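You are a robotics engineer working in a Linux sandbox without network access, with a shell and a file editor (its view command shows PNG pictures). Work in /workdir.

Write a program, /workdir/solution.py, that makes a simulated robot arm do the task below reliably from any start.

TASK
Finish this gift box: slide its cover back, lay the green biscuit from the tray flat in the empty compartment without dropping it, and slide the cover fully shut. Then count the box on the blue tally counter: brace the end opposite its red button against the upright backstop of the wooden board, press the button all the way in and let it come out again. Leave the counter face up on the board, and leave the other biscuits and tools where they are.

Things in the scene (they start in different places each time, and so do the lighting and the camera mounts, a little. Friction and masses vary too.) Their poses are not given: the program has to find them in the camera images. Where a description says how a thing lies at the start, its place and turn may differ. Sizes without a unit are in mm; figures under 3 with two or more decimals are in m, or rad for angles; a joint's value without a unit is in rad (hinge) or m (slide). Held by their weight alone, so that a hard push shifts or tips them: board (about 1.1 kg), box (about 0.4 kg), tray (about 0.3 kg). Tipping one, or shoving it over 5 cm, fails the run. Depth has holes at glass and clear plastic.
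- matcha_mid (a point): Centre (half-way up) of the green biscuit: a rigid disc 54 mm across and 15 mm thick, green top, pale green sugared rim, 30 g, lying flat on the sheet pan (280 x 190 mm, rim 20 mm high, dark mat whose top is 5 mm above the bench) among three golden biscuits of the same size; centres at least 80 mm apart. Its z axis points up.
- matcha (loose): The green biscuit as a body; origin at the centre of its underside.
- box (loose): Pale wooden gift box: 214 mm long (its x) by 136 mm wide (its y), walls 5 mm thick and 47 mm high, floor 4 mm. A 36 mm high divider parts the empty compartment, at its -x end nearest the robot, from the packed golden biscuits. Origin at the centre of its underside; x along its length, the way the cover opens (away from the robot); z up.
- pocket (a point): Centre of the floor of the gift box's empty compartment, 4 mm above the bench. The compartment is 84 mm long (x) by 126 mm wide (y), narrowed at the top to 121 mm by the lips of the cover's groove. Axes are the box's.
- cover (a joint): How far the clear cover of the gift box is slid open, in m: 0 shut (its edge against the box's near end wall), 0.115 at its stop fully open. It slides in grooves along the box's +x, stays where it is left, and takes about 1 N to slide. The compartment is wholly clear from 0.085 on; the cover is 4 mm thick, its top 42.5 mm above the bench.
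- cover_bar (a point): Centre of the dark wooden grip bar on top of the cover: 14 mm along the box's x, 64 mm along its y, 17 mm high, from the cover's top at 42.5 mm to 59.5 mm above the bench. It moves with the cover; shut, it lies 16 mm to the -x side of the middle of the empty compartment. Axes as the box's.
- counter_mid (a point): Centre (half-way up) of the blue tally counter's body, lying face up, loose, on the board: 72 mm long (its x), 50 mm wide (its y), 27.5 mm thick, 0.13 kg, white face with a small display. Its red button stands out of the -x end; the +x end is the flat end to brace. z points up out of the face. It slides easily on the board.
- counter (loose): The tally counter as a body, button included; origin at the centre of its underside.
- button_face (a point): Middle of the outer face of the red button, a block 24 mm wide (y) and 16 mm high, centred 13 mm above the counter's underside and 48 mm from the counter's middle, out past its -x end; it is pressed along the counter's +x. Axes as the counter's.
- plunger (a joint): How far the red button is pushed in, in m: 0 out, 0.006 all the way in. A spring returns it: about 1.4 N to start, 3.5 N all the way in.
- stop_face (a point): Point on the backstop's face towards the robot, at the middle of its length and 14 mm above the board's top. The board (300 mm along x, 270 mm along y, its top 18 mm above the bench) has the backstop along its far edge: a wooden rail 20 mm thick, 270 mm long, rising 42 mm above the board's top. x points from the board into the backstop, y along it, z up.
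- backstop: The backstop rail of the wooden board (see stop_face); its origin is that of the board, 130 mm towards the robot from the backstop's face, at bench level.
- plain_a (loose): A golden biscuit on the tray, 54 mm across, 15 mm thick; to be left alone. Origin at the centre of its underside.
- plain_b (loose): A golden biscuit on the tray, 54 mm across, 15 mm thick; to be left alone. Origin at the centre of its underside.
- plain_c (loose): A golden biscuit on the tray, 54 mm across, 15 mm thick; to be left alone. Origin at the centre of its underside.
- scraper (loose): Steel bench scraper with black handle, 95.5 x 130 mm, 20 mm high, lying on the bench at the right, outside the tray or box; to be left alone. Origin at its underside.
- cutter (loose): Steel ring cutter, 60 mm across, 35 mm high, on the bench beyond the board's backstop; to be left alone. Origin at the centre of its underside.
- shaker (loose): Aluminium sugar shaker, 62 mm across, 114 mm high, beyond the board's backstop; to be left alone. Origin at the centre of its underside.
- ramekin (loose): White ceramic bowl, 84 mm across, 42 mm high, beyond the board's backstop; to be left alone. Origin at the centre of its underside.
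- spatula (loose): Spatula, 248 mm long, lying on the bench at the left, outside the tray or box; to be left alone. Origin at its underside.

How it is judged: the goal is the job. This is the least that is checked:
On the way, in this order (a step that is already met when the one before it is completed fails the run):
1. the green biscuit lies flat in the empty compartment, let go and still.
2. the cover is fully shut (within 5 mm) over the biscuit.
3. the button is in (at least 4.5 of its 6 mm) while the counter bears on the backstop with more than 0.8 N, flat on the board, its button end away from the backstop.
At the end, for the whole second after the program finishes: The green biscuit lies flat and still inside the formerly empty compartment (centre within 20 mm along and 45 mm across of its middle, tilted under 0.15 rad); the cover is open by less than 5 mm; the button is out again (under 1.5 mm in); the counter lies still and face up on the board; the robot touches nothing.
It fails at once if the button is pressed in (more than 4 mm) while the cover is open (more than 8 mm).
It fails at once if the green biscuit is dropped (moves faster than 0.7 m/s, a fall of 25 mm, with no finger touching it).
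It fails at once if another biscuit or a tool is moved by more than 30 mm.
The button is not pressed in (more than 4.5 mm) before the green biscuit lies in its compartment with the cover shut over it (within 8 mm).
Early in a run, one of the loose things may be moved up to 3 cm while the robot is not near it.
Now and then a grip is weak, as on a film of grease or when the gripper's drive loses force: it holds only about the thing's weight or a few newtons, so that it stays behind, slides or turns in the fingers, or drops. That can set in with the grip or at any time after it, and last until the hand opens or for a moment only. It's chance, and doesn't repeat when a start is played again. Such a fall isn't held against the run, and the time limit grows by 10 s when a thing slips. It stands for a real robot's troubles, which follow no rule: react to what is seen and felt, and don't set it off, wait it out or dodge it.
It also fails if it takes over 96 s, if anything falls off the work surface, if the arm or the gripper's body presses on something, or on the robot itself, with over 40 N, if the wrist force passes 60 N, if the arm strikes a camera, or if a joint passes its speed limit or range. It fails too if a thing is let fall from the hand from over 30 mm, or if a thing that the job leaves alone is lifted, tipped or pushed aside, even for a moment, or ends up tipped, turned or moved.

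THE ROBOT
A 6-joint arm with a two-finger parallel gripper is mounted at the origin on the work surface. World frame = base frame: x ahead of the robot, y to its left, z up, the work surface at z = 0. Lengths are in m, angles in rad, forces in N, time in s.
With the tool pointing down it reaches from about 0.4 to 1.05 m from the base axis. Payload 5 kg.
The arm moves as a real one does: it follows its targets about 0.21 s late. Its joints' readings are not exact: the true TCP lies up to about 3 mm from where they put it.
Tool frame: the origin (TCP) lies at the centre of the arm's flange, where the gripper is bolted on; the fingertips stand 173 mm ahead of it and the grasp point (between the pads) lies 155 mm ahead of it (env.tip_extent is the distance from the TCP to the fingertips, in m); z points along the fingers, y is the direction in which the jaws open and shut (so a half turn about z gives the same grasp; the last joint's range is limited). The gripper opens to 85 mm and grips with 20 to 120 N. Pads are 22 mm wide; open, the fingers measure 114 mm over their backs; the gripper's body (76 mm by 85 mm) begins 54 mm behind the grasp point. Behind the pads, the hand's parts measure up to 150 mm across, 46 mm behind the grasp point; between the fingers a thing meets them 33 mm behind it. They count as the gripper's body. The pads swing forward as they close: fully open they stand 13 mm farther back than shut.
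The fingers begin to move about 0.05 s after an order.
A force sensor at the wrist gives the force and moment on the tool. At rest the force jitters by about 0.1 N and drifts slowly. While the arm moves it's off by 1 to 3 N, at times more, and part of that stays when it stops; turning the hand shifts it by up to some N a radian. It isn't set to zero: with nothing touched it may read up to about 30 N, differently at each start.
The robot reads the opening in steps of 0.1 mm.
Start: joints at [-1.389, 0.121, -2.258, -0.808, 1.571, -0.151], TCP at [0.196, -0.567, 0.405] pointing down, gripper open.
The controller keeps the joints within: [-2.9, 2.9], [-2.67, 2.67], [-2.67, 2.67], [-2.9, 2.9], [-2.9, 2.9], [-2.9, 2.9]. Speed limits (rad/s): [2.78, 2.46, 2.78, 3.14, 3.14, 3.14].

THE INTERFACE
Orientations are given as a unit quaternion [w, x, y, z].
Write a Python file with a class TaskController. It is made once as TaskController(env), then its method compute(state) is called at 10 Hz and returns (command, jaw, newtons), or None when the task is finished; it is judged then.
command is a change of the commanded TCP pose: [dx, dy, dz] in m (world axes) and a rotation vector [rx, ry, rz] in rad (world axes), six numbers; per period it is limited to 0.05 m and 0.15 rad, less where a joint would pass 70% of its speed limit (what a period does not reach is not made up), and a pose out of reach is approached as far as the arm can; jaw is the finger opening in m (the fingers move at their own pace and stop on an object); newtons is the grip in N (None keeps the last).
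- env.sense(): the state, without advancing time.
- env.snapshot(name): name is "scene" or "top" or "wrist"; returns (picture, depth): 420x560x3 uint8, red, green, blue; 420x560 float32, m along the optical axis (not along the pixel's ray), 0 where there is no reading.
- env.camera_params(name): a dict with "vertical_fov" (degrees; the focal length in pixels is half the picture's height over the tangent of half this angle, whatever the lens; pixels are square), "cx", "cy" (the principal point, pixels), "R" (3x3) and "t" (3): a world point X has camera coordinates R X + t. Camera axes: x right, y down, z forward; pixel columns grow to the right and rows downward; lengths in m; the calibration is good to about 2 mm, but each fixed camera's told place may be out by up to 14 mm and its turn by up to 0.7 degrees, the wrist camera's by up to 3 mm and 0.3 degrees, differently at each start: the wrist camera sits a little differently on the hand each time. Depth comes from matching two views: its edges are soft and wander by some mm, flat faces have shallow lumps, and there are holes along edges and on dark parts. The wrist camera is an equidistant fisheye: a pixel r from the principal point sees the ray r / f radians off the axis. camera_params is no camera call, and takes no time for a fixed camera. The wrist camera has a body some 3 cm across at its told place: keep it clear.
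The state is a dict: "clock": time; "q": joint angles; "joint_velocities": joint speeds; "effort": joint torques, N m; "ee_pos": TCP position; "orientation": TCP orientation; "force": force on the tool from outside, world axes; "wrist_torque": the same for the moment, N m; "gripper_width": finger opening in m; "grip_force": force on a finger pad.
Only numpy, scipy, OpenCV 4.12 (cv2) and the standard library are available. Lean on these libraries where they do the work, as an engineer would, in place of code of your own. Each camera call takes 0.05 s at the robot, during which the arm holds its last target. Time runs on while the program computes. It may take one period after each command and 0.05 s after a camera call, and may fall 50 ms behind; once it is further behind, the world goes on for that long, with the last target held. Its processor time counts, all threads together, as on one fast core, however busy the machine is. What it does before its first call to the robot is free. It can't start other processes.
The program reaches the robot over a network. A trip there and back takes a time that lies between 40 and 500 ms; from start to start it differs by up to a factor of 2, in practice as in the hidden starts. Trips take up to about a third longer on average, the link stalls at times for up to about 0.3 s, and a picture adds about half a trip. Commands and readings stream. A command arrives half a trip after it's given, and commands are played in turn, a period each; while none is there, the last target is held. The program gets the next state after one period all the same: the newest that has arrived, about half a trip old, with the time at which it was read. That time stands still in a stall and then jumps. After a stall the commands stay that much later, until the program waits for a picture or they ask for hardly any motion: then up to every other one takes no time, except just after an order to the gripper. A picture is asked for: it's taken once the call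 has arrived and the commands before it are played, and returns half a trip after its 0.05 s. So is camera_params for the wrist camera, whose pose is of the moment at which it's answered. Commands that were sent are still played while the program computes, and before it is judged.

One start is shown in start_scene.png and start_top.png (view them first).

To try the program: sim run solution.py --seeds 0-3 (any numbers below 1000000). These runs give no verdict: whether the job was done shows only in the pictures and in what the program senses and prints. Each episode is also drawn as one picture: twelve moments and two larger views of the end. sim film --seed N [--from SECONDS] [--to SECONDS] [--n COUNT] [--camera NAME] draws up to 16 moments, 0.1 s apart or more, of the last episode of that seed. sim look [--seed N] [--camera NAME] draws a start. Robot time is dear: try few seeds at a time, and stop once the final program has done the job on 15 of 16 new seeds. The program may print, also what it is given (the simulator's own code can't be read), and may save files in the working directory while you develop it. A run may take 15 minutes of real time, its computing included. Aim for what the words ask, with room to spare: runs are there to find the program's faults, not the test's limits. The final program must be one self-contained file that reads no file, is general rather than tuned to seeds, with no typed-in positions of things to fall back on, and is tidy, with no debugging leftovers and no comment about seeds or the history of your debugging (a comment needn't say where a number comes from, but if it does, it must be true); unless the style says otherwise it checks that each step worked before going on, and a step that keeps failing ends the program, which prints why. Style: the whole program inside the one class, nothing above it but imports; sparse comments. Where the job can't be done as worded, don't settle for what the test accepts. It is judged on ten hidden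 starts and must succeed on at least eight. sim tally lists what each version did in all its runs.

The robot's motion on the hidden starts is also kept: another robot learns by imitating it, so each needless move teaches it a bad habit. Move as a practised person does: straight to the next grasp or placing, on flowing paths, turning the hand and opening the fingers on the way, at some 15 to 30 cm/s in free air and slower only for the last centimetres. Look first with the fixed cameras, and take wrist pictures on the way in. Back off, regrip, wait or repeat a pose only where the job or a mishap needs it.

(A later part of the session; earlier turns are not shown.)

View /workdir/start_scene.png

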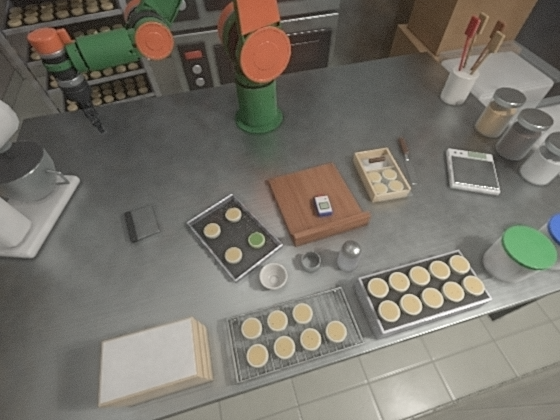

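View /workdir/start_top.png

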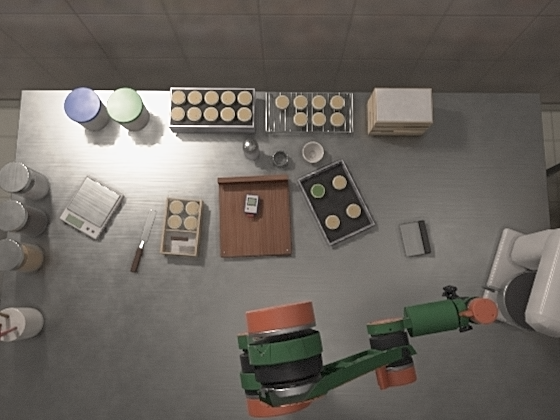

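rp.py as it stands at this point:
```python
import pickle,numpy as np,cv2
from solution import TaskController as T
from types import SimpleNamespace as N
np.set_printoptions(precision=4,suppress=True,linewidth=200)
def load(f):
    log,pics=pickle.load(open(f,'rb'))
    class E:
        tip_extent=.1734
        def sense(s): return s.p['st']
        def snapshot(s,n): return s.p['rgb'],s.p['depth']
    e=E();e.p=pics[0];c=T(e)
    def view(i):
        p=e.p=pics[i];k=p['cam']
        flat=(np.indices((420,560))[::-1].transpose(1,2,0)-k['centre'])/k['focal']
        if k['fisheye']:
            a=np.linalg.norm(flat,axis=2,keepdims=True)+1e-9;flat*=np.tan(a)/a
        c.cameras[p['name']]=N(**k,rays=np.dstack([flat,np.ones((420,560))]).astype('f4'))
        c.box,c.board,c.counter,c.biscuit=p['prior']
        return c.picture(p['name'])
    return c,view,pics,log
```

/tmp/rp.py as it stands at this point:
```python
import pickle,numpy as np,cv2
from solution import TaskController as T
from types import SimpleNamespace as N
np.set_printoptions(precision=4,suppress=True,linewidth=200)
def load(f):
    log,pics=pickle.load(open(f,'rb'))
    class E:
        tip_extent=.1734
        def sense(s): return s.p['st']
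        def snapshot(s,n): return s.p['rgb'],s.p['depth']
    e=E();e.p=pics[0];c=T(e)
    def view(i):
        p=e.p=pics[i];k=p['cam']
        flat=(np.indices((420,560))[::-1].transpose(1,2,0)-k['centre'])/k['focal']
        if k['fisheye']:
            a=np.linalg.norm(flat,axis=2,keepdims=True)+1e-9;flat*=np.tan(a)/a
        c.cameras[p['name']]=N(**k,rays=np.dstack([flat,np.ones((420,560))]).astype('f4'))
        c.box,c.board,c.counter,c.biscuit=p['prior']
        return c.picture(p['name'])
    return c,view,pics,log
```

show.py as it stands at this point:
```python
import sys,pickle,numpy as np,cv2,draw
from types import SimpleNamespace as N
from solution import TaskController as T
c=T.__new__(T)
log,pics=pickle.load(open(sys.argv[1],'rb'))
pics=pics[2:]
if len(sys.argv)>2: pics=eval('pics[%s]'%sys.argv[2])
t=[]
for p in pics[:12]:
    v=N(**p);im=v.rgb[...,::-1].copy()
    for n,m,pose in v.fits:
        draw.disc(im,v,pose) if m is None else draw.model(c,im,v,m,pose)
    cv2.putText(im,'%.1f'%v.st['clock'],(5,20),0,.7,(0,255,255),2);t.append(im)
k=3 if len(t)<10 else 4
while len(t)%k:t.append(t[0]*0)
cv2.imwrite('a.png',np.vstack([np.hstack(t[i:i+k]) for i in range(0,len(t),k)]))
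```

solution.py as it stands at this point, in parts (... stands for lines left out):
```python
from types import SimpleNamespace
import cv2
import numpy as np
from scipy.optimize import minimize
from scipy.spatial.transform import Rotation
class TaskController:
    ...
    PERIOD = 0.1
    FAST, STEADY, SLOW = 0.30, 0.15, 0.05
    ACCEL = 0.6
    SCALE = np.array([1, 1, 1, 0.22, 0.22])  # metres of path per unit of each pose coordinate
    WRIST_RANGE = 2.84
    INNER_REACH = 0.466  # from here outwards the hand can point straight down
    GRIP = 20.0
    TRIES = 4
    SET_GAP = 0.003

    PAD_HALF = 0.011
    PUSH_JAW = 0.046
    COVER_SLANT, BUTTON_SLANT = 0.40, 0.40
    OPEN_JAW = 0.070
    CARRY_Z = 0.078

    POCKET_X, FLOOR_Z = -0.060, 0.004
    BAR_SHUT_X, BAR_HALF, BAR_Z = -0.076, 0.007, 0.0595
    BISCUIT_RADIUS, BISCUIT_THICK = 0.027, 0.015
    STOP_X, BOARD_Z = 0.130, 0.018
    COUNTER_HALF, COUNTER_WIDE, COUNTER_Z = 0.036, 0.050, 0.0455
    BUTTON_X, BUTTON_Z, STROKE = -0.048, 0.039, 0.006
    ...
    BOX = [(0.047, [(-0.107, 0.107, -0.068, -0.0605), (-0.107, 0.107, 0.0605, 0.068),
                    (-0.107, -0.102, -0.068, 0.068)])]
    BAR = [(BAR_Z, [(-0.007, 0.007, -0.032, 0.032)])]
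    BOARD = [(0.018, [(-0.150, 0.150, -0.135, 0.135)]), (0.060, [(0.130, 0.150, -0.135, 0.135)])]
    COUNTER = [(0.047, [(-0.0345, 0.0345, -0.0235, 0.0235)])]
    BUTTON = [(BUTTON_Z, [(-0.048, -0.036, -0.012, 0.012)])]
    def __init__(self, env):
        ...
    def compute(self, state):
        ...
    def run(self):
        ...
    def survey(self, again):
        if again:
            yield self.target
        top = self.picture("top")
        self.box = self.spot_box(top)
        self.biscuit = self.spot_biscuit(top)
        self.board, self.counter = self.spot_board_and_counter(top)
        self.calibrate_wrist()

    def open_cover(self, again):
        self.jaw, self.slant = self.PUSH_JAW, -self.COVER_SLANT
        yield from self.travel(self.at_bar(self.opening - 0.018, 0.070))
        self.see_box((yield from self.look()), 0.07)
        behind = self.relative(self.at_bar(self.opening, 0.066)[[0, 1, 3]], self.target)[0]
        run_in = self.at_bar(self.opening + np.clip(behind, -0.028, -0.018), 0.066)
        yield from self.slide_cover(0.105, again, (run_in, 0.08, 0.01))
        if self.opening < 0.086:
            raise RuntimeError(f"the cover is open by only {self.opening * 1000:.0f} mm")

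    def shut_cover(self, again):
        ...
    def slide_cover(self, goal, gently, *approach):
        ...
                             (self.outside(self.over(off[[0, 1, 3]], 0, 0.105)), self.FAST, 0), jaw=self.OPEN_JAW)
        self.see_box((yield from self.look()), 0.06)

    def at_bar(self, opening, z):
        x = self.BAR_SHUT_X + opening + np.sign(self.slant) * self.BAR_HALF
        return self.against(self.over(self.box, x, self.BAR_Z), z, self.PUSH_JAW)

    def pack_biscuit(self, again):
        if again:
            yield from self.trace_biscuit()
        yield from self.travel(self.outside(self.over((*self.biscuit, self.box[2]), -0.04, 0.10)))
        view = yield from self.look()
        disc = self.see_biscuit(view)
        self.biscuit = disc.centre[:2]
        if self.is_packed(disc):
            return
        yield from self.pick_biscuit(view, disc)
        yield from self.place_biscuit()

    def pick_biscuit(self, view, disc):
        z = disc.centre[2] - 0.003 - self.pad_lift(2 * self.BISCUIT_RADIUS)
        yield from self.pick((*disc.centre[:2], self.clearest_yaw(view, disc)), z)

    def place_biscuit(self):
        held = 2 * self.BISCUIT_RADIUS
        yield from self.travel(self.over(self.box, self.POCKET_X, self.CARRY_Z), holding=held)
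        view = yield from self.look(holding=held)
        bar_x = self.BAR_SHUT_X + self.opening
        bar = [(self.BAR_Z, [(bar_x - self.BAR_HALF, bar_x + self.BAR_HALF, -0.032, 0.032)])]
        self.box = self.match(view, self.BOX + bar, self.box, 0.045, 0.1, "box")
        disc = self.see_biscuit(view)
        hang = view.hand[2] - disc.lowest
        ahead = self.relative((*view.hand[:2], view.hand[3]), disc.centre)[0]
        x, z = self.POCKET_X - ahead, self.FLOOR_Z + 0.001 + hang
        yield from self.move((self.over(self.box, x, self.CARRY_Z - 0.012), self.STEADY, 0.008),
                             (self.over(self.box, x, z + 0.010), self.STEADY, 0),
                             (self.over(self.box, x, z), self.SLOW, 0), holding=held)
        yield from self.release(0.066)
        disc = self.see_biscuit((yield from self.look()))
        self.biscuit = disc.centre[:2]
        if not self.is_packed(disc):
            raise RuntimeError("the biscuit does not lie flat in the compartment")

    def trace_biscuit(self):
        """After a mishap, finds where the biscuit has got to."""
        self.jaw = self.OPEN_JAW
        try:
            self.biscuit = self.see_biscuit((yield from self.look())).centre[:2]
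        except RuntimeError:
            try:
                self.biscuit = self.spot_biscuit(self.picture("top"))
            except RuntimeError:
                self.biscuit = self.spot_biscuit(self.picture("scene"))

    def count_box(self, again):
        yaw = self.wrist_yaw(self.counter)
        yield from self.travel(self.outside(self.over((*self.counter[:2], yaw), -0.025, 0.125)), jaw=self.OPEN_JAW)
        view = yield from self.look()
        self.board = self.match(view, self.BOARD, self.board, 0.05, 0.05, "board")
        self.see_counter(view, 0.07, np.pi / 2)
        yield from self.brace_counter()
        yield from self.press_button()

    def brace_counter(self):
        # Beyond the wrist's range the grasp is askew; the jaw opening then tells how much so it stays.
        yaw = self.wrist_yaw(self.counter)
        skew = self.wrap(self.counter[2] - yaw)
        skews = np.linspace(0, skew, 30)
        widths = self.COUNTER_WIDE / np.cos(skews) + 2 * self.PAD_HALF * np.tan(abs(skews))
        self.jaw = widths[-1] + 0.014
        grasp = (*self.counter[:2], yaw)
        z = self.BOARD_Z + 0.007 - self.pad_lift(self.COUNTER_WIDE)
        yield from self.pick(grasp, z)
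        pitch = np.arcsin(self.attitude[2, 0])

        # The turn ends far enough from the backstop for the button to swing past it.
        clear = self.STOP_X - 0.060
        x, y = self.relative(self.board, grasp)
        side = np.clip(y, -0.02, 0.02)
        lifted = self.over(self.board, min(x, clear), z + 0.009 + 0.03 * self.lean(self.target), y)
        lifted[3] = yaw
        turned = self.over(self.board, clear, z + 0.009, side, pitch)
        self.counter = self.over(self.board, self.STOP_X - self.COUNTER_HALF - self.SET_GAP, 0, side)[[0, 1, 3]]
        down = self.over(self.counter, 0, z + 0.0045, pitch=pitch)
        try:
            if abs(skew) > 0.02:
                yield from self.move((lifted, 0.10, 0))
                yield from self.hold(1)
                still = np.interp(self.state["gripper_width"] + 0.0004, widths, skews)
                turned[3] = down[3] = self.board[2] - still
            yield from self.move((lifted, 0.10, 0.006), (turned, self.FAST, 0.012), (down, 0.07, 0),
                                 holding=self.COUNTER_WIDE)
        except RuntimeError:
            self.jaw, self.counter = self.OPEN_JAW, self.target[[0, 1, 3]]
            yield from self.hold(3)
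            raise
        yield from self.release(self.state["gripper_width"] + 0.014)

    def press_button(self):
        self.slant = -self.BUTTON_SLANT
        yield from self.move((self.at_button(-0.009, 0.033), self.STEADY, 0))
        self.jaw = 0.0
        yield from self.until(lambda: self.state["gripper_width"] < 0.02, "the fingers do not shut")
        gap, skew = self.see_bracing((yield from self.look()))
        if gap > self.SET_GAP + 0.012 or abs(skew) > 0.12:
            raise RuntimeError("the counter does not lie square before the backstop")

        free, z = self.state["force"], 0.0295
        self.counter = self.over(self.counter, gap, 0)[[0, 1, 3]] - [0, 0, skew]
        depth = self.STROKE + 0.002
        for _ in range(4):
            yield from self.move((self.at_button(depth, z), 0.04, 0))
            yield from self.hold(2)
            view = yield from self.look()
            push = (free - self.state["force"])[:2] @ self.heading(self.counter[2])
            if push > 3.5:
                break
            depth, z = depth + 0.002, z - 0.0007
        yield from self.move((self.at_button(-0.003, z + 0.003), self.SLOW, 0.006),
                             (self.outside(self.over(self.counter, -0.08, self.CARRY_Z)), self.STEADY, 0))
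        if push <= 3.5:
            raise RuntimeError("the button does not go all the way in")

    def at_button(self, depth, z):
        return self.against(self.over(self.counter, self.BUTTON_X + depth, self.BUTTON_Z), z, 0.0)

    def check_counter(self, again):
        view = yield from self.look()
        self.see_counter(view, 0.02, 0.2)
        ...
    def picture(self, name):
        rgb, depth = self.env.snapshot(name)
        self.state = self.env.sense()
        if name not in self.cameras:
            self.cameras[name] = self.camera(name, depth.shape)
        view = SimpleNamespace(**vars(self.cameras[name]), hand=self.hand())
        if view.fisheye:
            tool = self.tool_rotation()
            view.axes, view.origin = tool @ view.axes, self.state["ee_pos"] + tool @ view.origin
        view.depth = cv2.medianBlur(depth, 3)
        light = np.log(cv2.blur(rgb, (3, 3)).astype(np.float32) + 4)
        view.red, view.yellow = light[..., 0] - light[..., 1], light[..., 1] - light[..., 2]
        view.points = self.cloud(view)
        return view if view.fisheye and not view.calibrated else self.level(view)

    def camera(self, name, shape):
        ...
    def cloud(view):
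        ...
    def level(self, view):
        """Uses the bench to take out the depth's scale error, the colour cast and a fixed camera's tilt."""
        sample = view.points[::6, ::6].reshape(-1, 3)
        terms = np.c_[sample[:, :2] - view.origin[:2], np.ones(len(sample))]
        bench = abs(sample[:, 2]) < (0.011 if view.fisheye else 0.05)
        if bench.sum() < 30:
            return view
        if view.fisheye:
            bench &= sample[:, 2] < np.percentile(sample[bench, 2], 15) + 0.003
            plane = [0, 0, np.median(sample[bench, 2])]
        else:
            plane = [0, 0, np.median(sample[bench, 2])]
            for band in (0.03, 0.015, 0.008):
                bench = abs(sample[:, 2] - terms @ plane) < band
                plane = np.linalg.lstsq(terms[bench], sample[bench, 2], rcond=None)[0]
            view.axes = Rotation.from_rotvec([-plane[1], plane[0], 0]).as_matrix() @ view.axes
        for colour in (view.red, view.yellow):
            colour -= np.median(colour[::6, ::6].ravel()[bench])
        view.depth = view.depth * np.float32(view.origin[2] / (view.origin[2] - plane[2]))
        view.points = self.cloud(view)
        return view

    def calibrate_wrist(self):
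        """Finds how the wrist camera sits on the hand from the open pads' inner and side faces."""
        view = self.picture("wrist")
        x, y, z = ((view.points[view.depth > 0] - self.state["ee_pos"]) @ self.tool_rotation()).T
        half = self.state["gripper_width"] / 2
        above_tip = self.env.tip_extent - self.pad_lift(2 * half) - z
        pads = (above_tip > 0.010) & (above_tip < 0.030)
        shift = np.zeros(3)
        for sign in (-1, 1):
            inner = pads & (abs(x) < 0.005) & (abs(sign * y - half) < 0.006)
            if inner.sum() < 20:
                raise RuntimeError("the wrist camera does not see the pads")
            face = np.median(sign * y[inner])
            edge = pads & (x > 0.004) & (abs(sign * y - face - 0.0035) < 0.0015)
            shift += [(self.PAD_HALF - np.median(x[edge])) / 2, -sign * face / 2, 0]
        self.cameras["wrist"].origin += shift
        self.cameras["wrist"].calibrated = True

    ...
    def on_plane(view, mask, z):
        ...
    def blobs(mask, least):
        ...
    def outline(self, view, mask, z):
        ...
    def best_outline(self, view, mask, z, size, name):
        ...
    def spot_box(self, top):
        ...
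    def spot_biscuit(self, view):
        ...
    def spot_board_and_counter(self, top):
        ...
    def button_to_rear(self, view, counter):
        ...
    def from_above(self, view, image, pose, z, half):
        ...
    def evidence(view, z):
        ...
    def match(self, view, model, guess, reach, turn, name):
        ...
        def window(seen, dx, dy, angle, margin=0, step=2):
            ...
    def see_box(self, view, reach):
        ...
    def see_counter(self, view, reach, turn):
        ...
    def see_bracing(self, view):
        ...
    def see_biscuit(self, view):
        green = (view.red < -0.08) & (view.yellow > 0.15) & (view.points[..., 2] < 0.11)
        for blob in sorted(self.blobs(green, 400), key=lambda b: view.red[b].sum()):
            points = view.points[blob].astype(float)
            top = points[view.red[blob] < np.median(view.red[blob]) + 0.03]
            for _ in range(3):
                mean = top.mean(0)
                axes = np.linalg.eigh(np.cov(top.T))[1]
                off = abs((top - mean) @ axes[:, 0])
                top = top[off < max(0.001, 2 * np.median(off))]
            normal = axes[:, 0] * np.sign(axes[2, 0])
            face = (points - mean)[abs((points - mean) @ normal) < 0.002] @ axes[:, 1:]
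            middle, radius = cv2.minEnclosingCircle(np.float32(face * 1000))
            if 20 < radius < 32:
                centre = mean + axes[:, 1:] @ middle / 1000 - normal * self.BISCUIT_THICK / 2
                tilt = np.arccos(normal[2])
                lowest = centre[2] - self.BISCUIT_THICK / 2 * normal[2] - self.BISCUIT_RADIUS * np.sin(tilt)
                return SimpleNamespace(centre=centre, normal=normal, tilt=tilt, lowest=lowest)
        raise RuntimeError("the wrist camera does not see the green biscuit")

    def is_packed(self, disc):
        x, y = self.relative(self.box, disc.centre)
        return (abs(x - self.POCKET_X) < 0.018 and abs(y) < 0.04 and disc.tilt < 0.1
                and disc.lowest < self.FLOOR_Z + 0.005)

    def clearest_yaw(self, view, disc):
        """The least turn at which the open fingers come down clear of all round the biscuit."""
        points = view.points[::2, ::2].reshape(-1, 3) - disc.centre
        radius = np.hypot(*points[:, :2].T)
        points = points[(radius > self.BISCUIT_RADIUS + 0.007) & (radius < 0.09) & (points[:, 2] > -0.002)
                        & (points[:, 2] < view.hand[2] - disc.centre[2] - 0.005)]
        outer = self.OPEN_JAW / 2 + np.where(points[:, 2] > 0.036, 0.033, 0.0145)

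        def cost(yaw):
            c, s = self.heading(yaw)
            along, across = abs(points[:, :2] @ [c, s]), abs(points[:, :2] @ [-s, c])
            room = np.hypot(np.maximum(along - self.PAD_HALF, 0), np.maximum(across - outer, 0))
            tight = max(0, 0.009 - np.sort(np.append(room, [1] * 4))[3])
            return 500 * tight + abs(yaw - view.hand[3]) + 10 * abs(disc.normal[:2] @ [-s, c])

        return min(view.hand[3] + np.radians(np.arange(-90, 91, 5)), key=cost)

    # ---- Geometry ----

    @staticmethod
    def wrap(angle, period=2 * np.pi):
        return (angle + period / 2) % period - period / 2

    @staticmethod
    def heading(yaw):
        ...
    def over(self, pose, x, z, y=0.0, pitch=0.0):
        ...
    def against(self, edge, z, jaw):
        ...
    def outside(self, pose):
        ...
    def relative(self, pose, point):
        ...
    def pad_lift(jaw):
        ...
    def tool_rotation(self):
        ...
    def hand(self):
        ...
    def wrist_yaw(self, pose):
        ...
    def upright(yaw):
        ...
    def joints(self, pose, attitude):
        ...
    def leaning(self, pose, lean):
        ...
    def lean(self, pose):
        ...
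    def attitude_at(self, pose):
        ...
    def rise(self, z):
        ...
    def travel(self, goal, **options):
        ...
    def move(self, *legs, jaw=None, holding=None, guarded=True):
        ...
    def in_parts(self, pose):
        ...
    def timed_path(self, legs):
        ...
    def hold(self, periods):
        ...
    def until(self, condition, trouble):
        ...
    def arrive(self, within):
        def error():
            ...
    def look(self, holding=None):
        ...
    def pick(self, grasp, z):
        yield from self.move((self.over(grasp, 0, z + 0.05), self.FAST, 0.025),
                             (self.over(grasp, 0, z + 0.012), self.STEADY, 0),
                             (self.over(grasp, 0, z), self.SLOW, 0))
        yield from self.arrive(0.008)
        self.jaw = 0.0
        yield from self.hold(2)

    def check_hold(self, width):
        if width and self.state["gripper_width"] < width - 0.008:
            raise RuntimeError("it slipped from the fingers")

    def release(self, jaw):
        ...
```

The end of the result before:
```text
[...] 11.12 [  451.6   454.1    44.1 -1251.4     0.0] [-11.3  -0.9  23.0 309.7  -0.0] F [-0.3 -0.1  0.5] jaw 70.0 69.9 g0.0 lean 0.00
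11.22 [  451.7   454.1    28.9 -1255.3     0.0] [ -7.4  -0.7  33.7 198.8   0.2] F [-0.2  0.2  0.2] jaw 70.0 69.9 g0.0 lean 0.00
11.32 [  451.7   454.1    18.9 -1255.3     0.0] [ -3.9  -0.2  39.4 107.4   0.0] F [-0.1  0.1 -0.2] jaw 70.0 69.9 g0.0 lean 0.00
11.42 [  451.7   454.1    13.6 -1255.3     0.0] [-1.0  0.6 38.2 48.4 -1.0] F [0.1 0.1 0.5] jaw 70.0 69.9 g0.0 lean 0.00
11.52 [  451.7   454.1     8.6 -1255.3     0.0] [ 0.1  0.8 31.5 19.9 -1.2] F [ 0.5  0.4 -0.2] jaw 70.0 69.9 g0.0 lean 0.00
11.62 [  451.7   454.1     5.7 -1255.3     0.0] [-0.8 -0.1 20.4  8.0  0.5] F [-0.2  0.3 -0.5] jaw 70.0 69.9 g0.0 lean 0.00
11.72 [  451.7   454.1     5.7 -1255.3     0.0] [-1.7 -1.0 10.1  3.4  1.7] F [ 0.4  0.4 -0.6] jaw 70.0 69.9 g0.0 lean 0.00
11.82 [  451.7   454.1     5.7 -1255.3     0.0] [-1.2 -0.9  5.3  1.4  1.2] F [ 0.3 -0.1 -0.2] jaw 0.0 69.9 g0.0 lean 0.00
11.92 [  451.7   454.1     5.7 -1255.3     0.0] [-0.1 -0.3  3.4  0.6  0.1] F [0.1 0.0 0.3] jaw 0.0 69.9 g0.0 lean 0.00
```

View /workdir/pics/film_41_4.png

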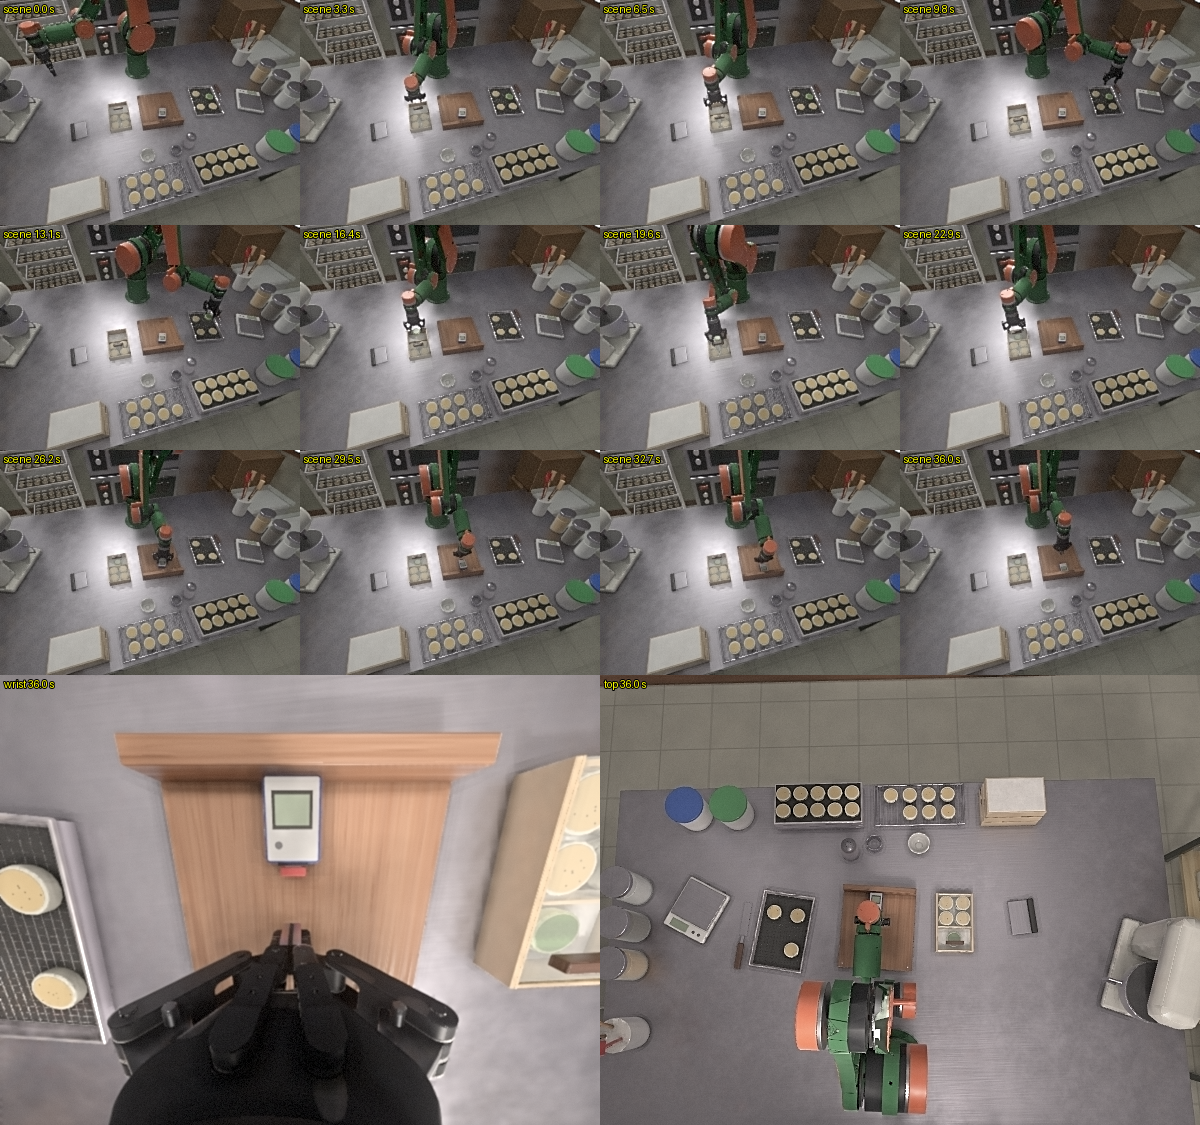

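```bash
cd /workdir; cat > e8.py <<'E'
exec(open('ed.py').read())
between("    def pack_biscuit(","    def place_biscuit",'''    def pack_biscuit(self, again):
        if not self.holds(2 * self.BISCUIT_RADIUS):
            view, disc = yield from (self.trace_biscuit() if again else self.approach_biscuit())
            if self.is_packed(disc):
                return
            yaw = self.clearest_yaw(self.obstacles(view, disc), view.hand[3], disc.normal)
            z = disc.centre[2] - 0.003 - self.pad_lift(2 * self.BISCUIT_RADIUS)
            yield from self.pick((*disc.centre[:2], yaw), z)
        yield from self.place_biscuit()

    def approach_biscuit(self):
        yield from self.travel(self.outside(self.over(self.biscuit, -0.04, 0.10)))
        view = yield from self.look()
        return view, self.see_biscuit(view)

    def trace_biscuit(self):
        """After a mishap, finds where the biscuit has got to."""
        self.jaw = self.OPEN_JAW
        view = yield from self.look()
        try:
            disc = self.see_biscuit(view)
            place = disc.centre[:2]
            if self.is_packed(disc) or (np.hypot(*(place - view.hand[:2])) < 0.02 and disc.lowest < 0.02):
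                return view, disc
        except RuntimeError:
            try:
                place = self.spot_biscuit(self.picture("top"))
            except RuntimeError:
                place = self.spot_biscuit(self.picture("scene"))
        self.biscuit = (*place, self.target[3])
        return (yield from self.approach_biscuit())

''')
i=s.rindex("    def trace_biscuit");j=s.index("    def count_box");s=s[:i]+s[j:]
rep('''        disc = self.see_biscuit((yield from self.look()))
        self.biscuit = disc.centre[:2]
        if not self.is_packed(disc):
''','''        if not self.is_packed(self.see_biscuit((yield from self.look()))):
''')
rep("self.relative((*view.hand[:2], view.hand[3]), disc.centre)","self.relative(view.hand[[0, 1, 3]], disc.centre)")
rep('''        self.biscuit = self.spot_biscuit(top)
''','''        place = self.spot_biscuit(top)
        self.biscuit = (*place, self.clearest_yaw(self.off_mat(top, place), self.box[2]))
''')
between("    def clearest_yaw(","    # ---- Geometry",'''    def off_mat(self, top, place):
        """Rough obstacles round the biscuit: whatever is brighter than the tray's dark mat."""
        light = self.from_above(top, top.light, (*place, 0), 0.02, (0.07, 0.07))
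        y, x = (np.indices(light.shape) - 70) / 1000
        around = np.hypot(x, y) > self.BISCUIT_RADIUS + 0.010
        bright = around & (light > np.percentile(light[around], 20) + 0.4)
        return np.c_[x[bright], y[bright], np.zeros(bright.sum())][::3]

    def obstacles(self, view, disc):
        """Points round the biscuit that stand higher than the fingertips will, from its centre."""
        points = view.points[::2, ::2].reshape(-1, 3) - disc.centre
        radius = np.hypot(*points[:, :2].T)
        return points[(radius > self.BISCUIT_RADIUS + 0.007) & (radius < 0.09) & (points[:, 2] > -0.002)
                      & (points[:, 2] < view.hand[2] - disc.centre[2] - 0.005)]

    def clearest_yaw(self, points, preferred, normal=(0, 0, 1)):
        """The least turn that brings the open fingers down clear, and level on a tilted biscuit."""
        outer = self.OPEN_JAW / 2 + np.where(points[:, 2] > 0.036, 0.033, 0.0145)

        def cost(yaw):
            c, s = self.heading(yaw)
            along, across = abs(points[:, :2] @ [c, s]), abs(points[:, :2] @ [-s, c])
            room = np.hypot(np.maximum(along - self.PAD_HALF, 0), np.maximum(across - outer, 0))
            tight = max(0, 0.006 - np.sort(np.append(room, [1] * 4))[3])
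            return 500 * tight + abs(yaw - preferred) + 10 * abs(np.dot(normal, [-s, c, 0]))

        return min(self.wrap(preferred + np.radians(np.arange(-90, 91, 5)) - self.box[2], np.pi) + self.box[2],
                   key=cost)

''')
rep("        view.points = self.cloud(view)\n        return view if","        view.light, view.points = light[..., 1], self.cloud(view)\n        return view if")
rep("OPEN_JAW = 0.070","OPEN_JAW = 0.068")
rep("green = (view.red < -0.08) & (view.yellow > 0.15) & (view.points[..., 2] < 0.11)",
    "green = (view.red < -0.08) & (view.yellow > 0.15) & (view.points[..., 2] < 0.11)\n        green &= np.hypot(view.points[..., 0], view.points[..., 1]) > 0.3")
rep("if 20 < radius < 32:","if 21 < radius < 32 and np.median(view.red[blob]) < -0.12:")
rep("self.see_counter(view, 0.07, np.pi / 2)","self.see_counter(view, 0.12 if again else 0.06, np.pi / 2)")
rep('''                yield from self.hold(1)
''','''                yield from self.until(lambda: self.state["gripper_width"] < widths[-1] + 0.002,
                                      "the fingers do not close")
                yield from self.hold(1)
''')
rep("self.OPEN_JAW, self.target[[0, 1, 3]]","self.OPEN_JAW, self.hand()[[0, 1, 3]]")
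between("        yield from self.move((self.at_button(-0.009","    def at_button",'''        yield from self.move((self.at_button(-0.009, 0.032), self.FAST, 0))
        self.jaw = 0.0
        yield from self.until(lambda: self.state["gripper_width"] < 0.02, "the fingers do not shut")
        gap, skew = self.see_bracing((yield from self.look()))
        if gap > 0.015 or abs(skew) > 0.12:
            raise RuntimeError("the counter does not lie square before the backstop")

        # A level push seats the counter against the backstop; only then do the pads sink.
        free = self.state["force"]
        self.counter = self.over(self.counter, gap, 0)[[0, 1, 3]] - [0, 0, skew]
        legs, depth, z = [(self.at_button(0.001, 0.033), 0.04, 0.002)], self.STROKE + 0.0025, 0.030
        for _ in range(4):
            yield from self.move(*legs, (self.at_button(depth, z), 0.02, 0))
            yield from self.arrive(0.003)
            readings = [self.state["force"]]
            for _ in range(2):
                yield self.target
                readings.append(self.state["force"])
            home = np.median((free - readings)[:, :2] @ self.heading(self.counter[2])) > self.HOME_FORCE
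            if home:
                break
            legs, depth, z = [], depth + 0.002, z - 0.001
        yield from self.move((self.at_button(-0.003, z + 0.003), self.SLOW, 0.006),
                             (self.outside(self.over(self.counter, -0.08, self.CARRY_Z)), self.FAST, 0))
        if not home:
            raise RuntimeError("the button does not go all the way in")

''')
rep("    TRIES = 4\n    SET_GAP = 0.003\n","    HOME_FORCE = 3.8  # more than the button's spring gives\n    TRIES = 5\n")
rep("self.SET_GAP","0.003")
rep("COVER_SLANT, BUTTON_SLANT = 0.40, 0.40","SLANT = 0.40")
s=s.replace("COVER_SLANT","SLANT").replace("BUTTON_SLANT","SLANT")
rep('''        self.jaw = 0.0
        yield from self.hold(2)
''','''        self.jaw = 0.0
        yield from self.hold(2)

    def holds(self, width):
        return self.jaw == 0 and self.state["gripper_width"] > width - 0.008
''')
rep('''if width and self.state["gripper_width"] < width - 0.008:''',"if width and not self.holds(width):")
rep('''            shift += [(self''','''            if edge.sum() < 10:
                raise RuntimeError("the wrist camera does not see the pads")
            shift += [(self''')
rep('''            if inner.sum() < 20:
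                raise RuntimeError("the wrist camera does not see the pads")
            face = np.median(sign * y[inner])
''','''            face = np.median(np.append(sign * y[inner], half))
''')
rep("if edge.sum() < 10:","if min(inner.sum(), edge.sum()) < 10:")
open('solution.py','w').write(s)
E
python3 e8.py; cat >> hook.py <<'E'
    def clearest_yaw(s,*a):
        y=super().clearest_yaw(*a); s.say('yaw %.2f'%y); return y
    def at_button(s,d,z):
        if d==0.001: s.f0=s.state['force']; s.i0=len(s.log)
        if d==-0.003:
            h=s.heading(s.counter[2]); F=np.array([((s.f0-l[0]['force'])[:2]@h,(l[0]['force']-s.f0)[2]) for l in s.log[s.i0:]])
            s.say('press',[tuple(map(float,f.round(1))) for f in F if f[0]>1],'bearing>=%.1f'%(F[:,0]-.3*(F[:,1]+1.3)).max())
        return super().at_button(d,z)
E
python3 - <<'E'
from rp import *
c,view,pics,log=load('data/r_1799223727642.pkl')
for i in(4,5,6,8,9):
    v=view(i);m=(v.red<-.05)&(v.yellow>.1)
    print(i,[(int(b.sum()),np.median(v.red[b]).round(2),np.nanmedian(v.points[b],0).round(2)) for b in c.blobs(m,200)])
E
cat solution.py hook.py > dev.py; sim run dev.py --seeds 7-12
```

```text
4 [(4569, np.float32(-0.21), array([0.45, 0.45, 0.02], dtype=float32)), (744, np.float32(-0.42), array([0.08, 0.03, 0.02], dtype=float32))]
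5 [(8370, np.float32(-0.13), array([ 0.42, -0.22,  0.09], dtype=float32))]
6 [(8287, np.float32(-0.14), array([ 0.43, -0.23,  0.02], dtype=float32))]
8 [(1392, np.float32(-0.08), array([0.53, 0.05, 0.05], dtype=float32)), (442, np.float32(-0.09), array([nan, nan, nan], dtype=float32))]
9 [(5898, np.float32(-0.08), array([0.55, 0.05, 0.05], dtype=float32))]
seed 7: ran (34.63 s, 0.44 s of it while the program computed)
  peaks (forces smoothed over 0.04 s; joint_speed as a share of its limit): {'wrist_N': 23.85, 'joint_speed': 0.44}
  printed:
    0.1 yaw 0.73
    2.7 box [ 528.8 -372.6   33.3] open 7.0
    6.6 box [ 529.5 -374.2   17.8] open 105.0
    9.7 disc [555.5 315.6  12.7] tilt 0.009 low 4.9 inbox [ 38.3 689.2] hand z 100.5
    9.7 yaw 0.73
    15.1 disc [ 468.9 -373.6   83.6] tilt 0.005 low 76.0 inbox [-45.6   9.4] hand z 78.3
    16.5 disc [ 454.6 -384.    12.2] tilt 0.005 low 4.6 inbox [-60.1  -0.6] hand z 9.6
    22.1 box [ 510.6 -381.    24. ] open 0.0
    25.1 counter [ 476.8 -108.8 4069. ] board [541.1 -44.3 -58.4] inhand [14.4  4.9] F [ 1.2 -5.8  0.6]
    30.8 counter [628.8 -69.6 -56.1] board [541.1 -44.3 -58.4] inhand [68.1  0.3] F [ 1.  -4.7  0.6]
    30.8   gap 4.9 skew 0.000
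    31.8 press [(1.9, 2.8), (3.0, 9.3), (5.9, 14.9), (8.0, 21.6)] bearing>=1.2
    33.2 counter [636.7 -70.  -56.5] board [540.8 -46.8 -56.5] inhand [83.1  0.2] F [ 1.2 -4.8  0.7]
    Done.
    /workdir/data/r_1799223922702.pkl
seed 8: ran (37.18 s, 0.42 s of it while the program computed)
  peaks (forces smoothed over 0.04 s; joint_speed as a share of its limit): {'wrist_N': 22.94, 'joint_speed': 0.49}
  printed:
    0.1 yaw 0.93
    5.0 box [519.1 367.1 -27.8] open 3.0
    9.1 box [520.  366.1 -27.9] open 105.0
    13.2 disc [ 447.  -481.8   12.7] tilt 0.005 low 5.1 inbox [ -49.4 -849.6] hand z 100.6
    13.2 yaw 0.93
    18.9 disc [459.5 365.1  83.7] tilt 0.004 low 76.1 inbox [-59.6  -3.6] hand z 78.4
    20.4 disc [460.  368.9  11.7] tilt 0.004 low 4.1 inbox [-59.2   0.1] hand z 8.9
    26.1 box [515.1 365.2 -27.1] open -0.1
    28.2 counter [ 484.    27.1 -835.1] board [493.  -33.1  52.8] inhand [19.4  5.2] F [0.1 0.1 4.6]
    33.2 counter [580.8  -8.4  52.6] board [493.  -33.1  52.8] inhand [68.2  0.3] F [1.1 0.4 4.5]
    33.2   gap 6.9 skew -0.025
    34.4 press [(1.5, 2.4), (2.8, 6.6), (4.5, 10.7), (7.3, 19.5)] bearing>=1.1
    35.9 counter [592.7  -8.5  45.9] board [495.5 -34.1  77.2] inhand [85.  -0.5] F [1.  0.2 4.6]
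    Done.
    /workdir/data/r_1799223937901.pkl
seed 9: ran (36.28 s, 0.26 s of it while the program computed)
  peaks (forces smoothed over 0.04 s; joint_speed as a share of its limit): {'wrist_N': 13.12, 'joint_speed': 0.48}
  printed:
    0.1 yaw 0.06
    5.2 box [466.3 438.7  87.4] open 6.0
    9.2 box [468.3 437.9  86.9] open 103.0
    12.3 disc [ 403.  -186.    12.7] tilt 0.005 low 5.0 inbox [-119.3 -615.9] hand z 100.7
    12.3 yaw -0.64
    17.6 disc [407.4 429.8  83.3] tilt 0.003 low 75.7 inbox [-60.5  -3.8] hand z 78.5
    19.0 disc [407.6 433.2  11.8] tilt 0.004 low 4.2 inbox [-59.9  -0.5] hand z 9.7
    24.5 box [463.4 436.5  87.2] open -1.0
    27.0 counter [  521.1   120.4 -1504.3] board [473.9  89.4  50.5] inhand [30.3 -8.1] F [-3.3 -2.1 -4. ]
    32.3 counter [560.8 113.8  50.5] board [473.9  89.4  50.5] inhand [67.2  0.5] F [-3.  -1.4 -4.5]
    32.3   gap 6.7 skew -0.027
    33.5 press [(2.1, 2.6), (2.5, 6.4), (4.9, 10.1), (5.2, 12.2)] bearing>=1.5
    35.0 counter [572.4 114.   59.7] board [475.2  89.1  77.7] inhand [85.4 -0.4] F [-3.3 -1.5 -4.2]
    Done.
    /workdir/data/r_1799223935717.pkl
seed 10: ran (35.85 s, 0.72 s of it while the program computed)
  peaks (forces smoothed over 0.04 s; joint_speed as a share of its limit): {'wrist_N': 20.14, 'joint_speed': 0.5}
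  printed:
    0.1 yaw 0.65
    3.1 box [ 595.8 -334.5  138.9] open 8.0
    7.1 box [ 597.8 -335.2  137.4] open 104.0
    10.1 disc [512.6 280.   12.6] tilt 0.002 low 5.0 inbox [-1.000e-01  6.211e+02] hand z 100.5
    10.1 yaw 0.74
    14.9 disc [ 537.9 -341.5   82.6] tilt 0.005 low 75.0 inbox [-62.8  22.9] hand z 78.3
    16.4 disc [ 543.8 -364.9   11.9] tilt 0.003 low 4.3 inbox [-60.1  -1. ] hand z 10.8
    22.0 box [ 599.8 -354.3  134. ] open -0.0
    25.3 counter [ 414.5  -86.3 3306.2] board [500.9 -51.3 -75.9] inhand [ 40.1 -17.1] F [2.4 9.2 5.4]
    31.9 counter [586.1 -78.8 -75.6] board [500.9 -51.3 -75.9] inhand [66.1 -0.6] F [2.  9.2 5.7]
    31.9   gap 4.9 skew -0.000
    33.1 press [(2.2, 2.1), (3.0, 8.1), (3.2, 8.2), (7.6, 17.1), (8.1, 19.0)] bearing>=2.0
    34.5 counter [596.2 -79.1 -62.6] board [498.9 -51.1 -75.5] inhand [85.3  0.7] F [2.  8.6 5.4]
    Done.
    /workdir/data/r_1799223932428.pkl
seed 11: ran (19.13 s, 0.51 s of it while the program computed)
  peaks (forces smoothed over 0.04 s; joint_speed as a share of its limit): {'wrist_N': 14.58, 'joint_speed': 0.25}
  printed:
    0.1 yaw 0.96
    2.7 box [ 440.6 -375.7   88.2] open 13.0
    6.6 box [ 442.7 -376.5   88.2] open 103.0
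    10.3 disc [401.4 434.7  13.4] tilt 0.006 low 5.7 inbox [ 30.4 811.7] hand z 100.5
    10.3 yaw 0.96
    pack_biscuit: the wrist camera does not see the green biscuit
    pack_biscuit: the wrist camera does not see the green biscuit
    pack_biscuit: the wrist camera does not see the green biscuit
    pack_biscuit: the wrist camera does not see the green biscuit
    pack_biscuit: the wrist camera does not see the green biscuit
    Stopping: pack_biscuit failed 5 times.
    /workdir/data/r_1799223968744.pkl
seed 12: ran (32.87 s, 0.23 s of it while the program computed)
  peaks (forces smoothed over 0.04 s; joint_speed as a share of its limit): {'wrist_N': 20.88, 'joint_speed': 0.5}
  printed:
    0.1 yaw 0.51
    2.7 box [ 511.7 -293.9  -11.7] open 5.0
    6.6 box [ 511.7 -293.9  -12.7] open 104.0
    9.4 disc [566.3 304.3  12.9] tilt 0.002 low 5.4 inbox [ 47.  598.9] hand z 100.5
    9.4 yaw 0.51
    14.2 disc [ 451.  -291.3   84.1] tilt 0.003 low 76.5 inbox [-60.9   3.6] hand z 78.3
    15.6 disc [ 451.7 -295.3   12.3] tilt 0.000 low 4.7 inbox [-60.1  -0.4] hand z 8.9
    21.1 box [ 506.5 -293.5  -15.3] open 0.1
    23.7 counter [ 600.9  -61.  4436.9] board [579.6 -25.4 -68.6] inhand [20.5  9.9] F [ 2.   7.4 -1.9]
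    29.1 counter [666.9 -52.3 -64. ] board [579.6 -25.4 -68.6] inhand [67.9 -0.5] F [ 2.3  7.1 -1.4]
    29.1   gap 5.1 skew 0.004
    30.1 press [(2.5, 2.5), (3.3, 7.8), (5.2, 13.4), (6.7, 18.5)] bearing>=1.3
    31.5 counter [676.  -52.9 -68.9] board [579.4 -29.4 -68.5] inhand [83.9  0.2] F [ 1.8  7.  -1.8]
    Done.
    /workdir/data/r_1799223987587.pkl
seed 7 drawn, picture: /workdir/pics/film_47_7.png
seed 8 drawn, picture: /workdir/pics/film_47_8.png
seed 9 drawn, picture: /workdir/pics/film_47_9.png
seed 10 drawn, picture: /workdir/pics/film_47_10.png
seed 11 drawn, picture: /workdir/pics/film_47_11.png
seed 12 drawn, picture: /workdir/pics/film_47_12.png
6 run
<stdin>:5: RuntimeWarning: All-NaN slice encountered
```

```bash
cd /workdir; cat > t6.py <<'E'
from rp import *
import glob,warnings;warnings.simplefilter('ignore')
T_=[]
for f in sorted(glob.glob('data/r_*'))[-13:]:
    c,view,pics,log=load(f);o=[]
    for i,p in enumerate(pics):
        if not p['fisheye'] or i<2: continue
        v=view(i);m=(v.red<-.05)&(v.yellow>.08)&(v.points[...,2]<.11)&(np.hypot(v.points[...,0],v.points[...,1])>.3)
        for b in c.blobs(m,400):
            P=v.points[b][:,:2]*1000;r=cv2.minEnclosingCircle(P)[1];A=cv2.contourArea(cv2.convexHull(P))
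            o.append('%d:r%.0f A%.0f %.2f/%.2f'%(i,r,A,np.median(v.red[b]),np.median(v.yellow[b])))
    print(f[-10:],' | '.join(o))
E
python3 t6.py; python3 show.py data/r_1799223968744.pkl 2:5
```

View /workdir/a.png

```text
533287.pkl 4:r24 A1805 -0.17/0.36 | 5:r26 A1865 -0.15/0.33 | 6:r24 A1744 -0.15/0.33 | 11:r15 A526 -0.06/0.10 | 12:r16 A554 -0.06/0.10 | 13:r15 A523 -0.06/0.10
535149.pkl 2:r33 A2098 -0.11/0.09 | 4:r25 A1952 -0.19/0.39 | 5:r32 A2229 -0.17/0.34 | 6:r26 A1909 -0.16/0.32 | 8:r17 A667 -0.07/0.13 | 9:r18 A676 -0.06/0.14 | 10:r18 A693 -0.07/0.13 | 11:r18 A682 -0.07/0.13 | 12:r17 A652 -0.07/0.13
546884.pkl 4:r26 A2035 -0.21/0.41 | 5:r35 A2625 -0.23/0.45 | 6:r26 A1931 -0.22/0.43 | 8:r17 A702 -0.07/0.13 | 9:r18 A694 -0.07/0.12 | 10:r17 A697 -0.08/0.12 | 11:r18 A689 -0.07/0.11 | 12:r18 A683 -0.07/0.11 | 13:r18 A697 -0.07/0.12
727642.pkl 4:r29 A2455 -0.21/0.40 | 5:r32 A2264 -0.13/0.25 | 6:r29 A2310 -0.14/0.26 | 8:r17 A669 -0.08/0.15 | 9:r18 A709 -0.08/0.14 | 10:r18 A689 -0.08/0.14 | 11:r18 A675 -0.08/0.14
733801.pkl 4:r30 A2608 -0.21/0.37 | 5:r30 A2478 -0.15/0.26 | 6:r30 A2414 -0.14/0.25 | 8:r18 A762 -0.09/0.14 | 9:r19 A748 -0.09/0.13 | 10:r19 A747 -0.09/0.12 | 11:r19 A753 -0.09/0.14
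736192.pkl 2:r27 A1146 -0.11/0.09 | 4:r29 A2565 -0.23/0.44 | 5:r54 A3707 -0.23/0.43 | 6:r30 A2220 -0.22/0.42 | 8:r18 A743 -0.09/0.15 | 9:r18 A725 -0.09/0.14 | 10:r18 A729 -0.09/0.15 | 11:r19 A742 -0.09/0.14
743149.pkl 2:r97 A5443 -0.09/0.12 | 3:r55 A1590 -0.08/0.13 | 4:r30 A2637 -0.21/0.37 | 5:r30 A2621 -0.22/0.39 | 6:r30 A2653 -0.21/0.36 | 7:r42 A3499 -0.23/0.42 | 7:r72 A2640 -0.11/0.12 | 8:r30 A2564 -0.23/0.42 | 8:r10 A34 -0.06/0.20 | 8:r90 A2378 -0.08/0.12 | 9:r108 A3836 -0.08/0.13 | 10:r18 A741 -0.09/0.13 | 11:r19 A768 -0.09/0.12 | 12:r19 A782 -0.09/0.12 | 13:r19 A741 -0.09/0.13
922702.pkl 4:r25 A1847 -0.19/0.37 | 5:r25 A1863 -0.21/0.41 | 6:r25 A1842 -0.21/0.41 | 8:r15 A508 -0.06/0.10 | 9:r16 A536 -0.07/0.08 | 10:r16 A505 -0.06/0.09
932428.pkl 4:r24 A1801 -0.18/0.41 | 5:r26 A1855 -0.18/0.39 | 6:r24 A1794 -0.18/0.39 | 8:r16 A569 -0.06/0.15 | 9:r17 A637 -0.06/0.13 | 10:r16 A548 -0.05/0.14
935717.pkl 4:r25 A1868 -0.18/0.39 | 5:r26 A1825 -0.14/0.31 | 6:r24 A1792 -0.15/0.33 | 9:r9 A142 -0.05/0.12
937901.pkl 4:r25 A1894 -0.18/0.39 | 5:r27 A1982 -0.20/0.44 | 6:r25 A1852 -0.20/0.45 | 8:r16 A552 -0.06/0.15 | 9:r17 A664 -0.06/0.15 | 10:r16 A589 -0.06/0.14
968744.pkl 4:r25 A1866 -0.20/0.40 | 5:r24 A1751 -0.08/0.16 | 6:r25 A1754 -0.08/0.16 | 7:r26 A1779 -0.08/0.16 | 8:r26 A1796 -0.08/0.16 | 9:r25 A1743 -0.08/0.16
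987587.pkl 4:r24 A1800 -0.18/0.39 | 5:r28 A1872 -0.20/0.43 | 6:r24 A1782 -0.19/0.43 | 9:r17 A582 -0.05/0.09 | 10:r11 A269 -0.05/0.10
```

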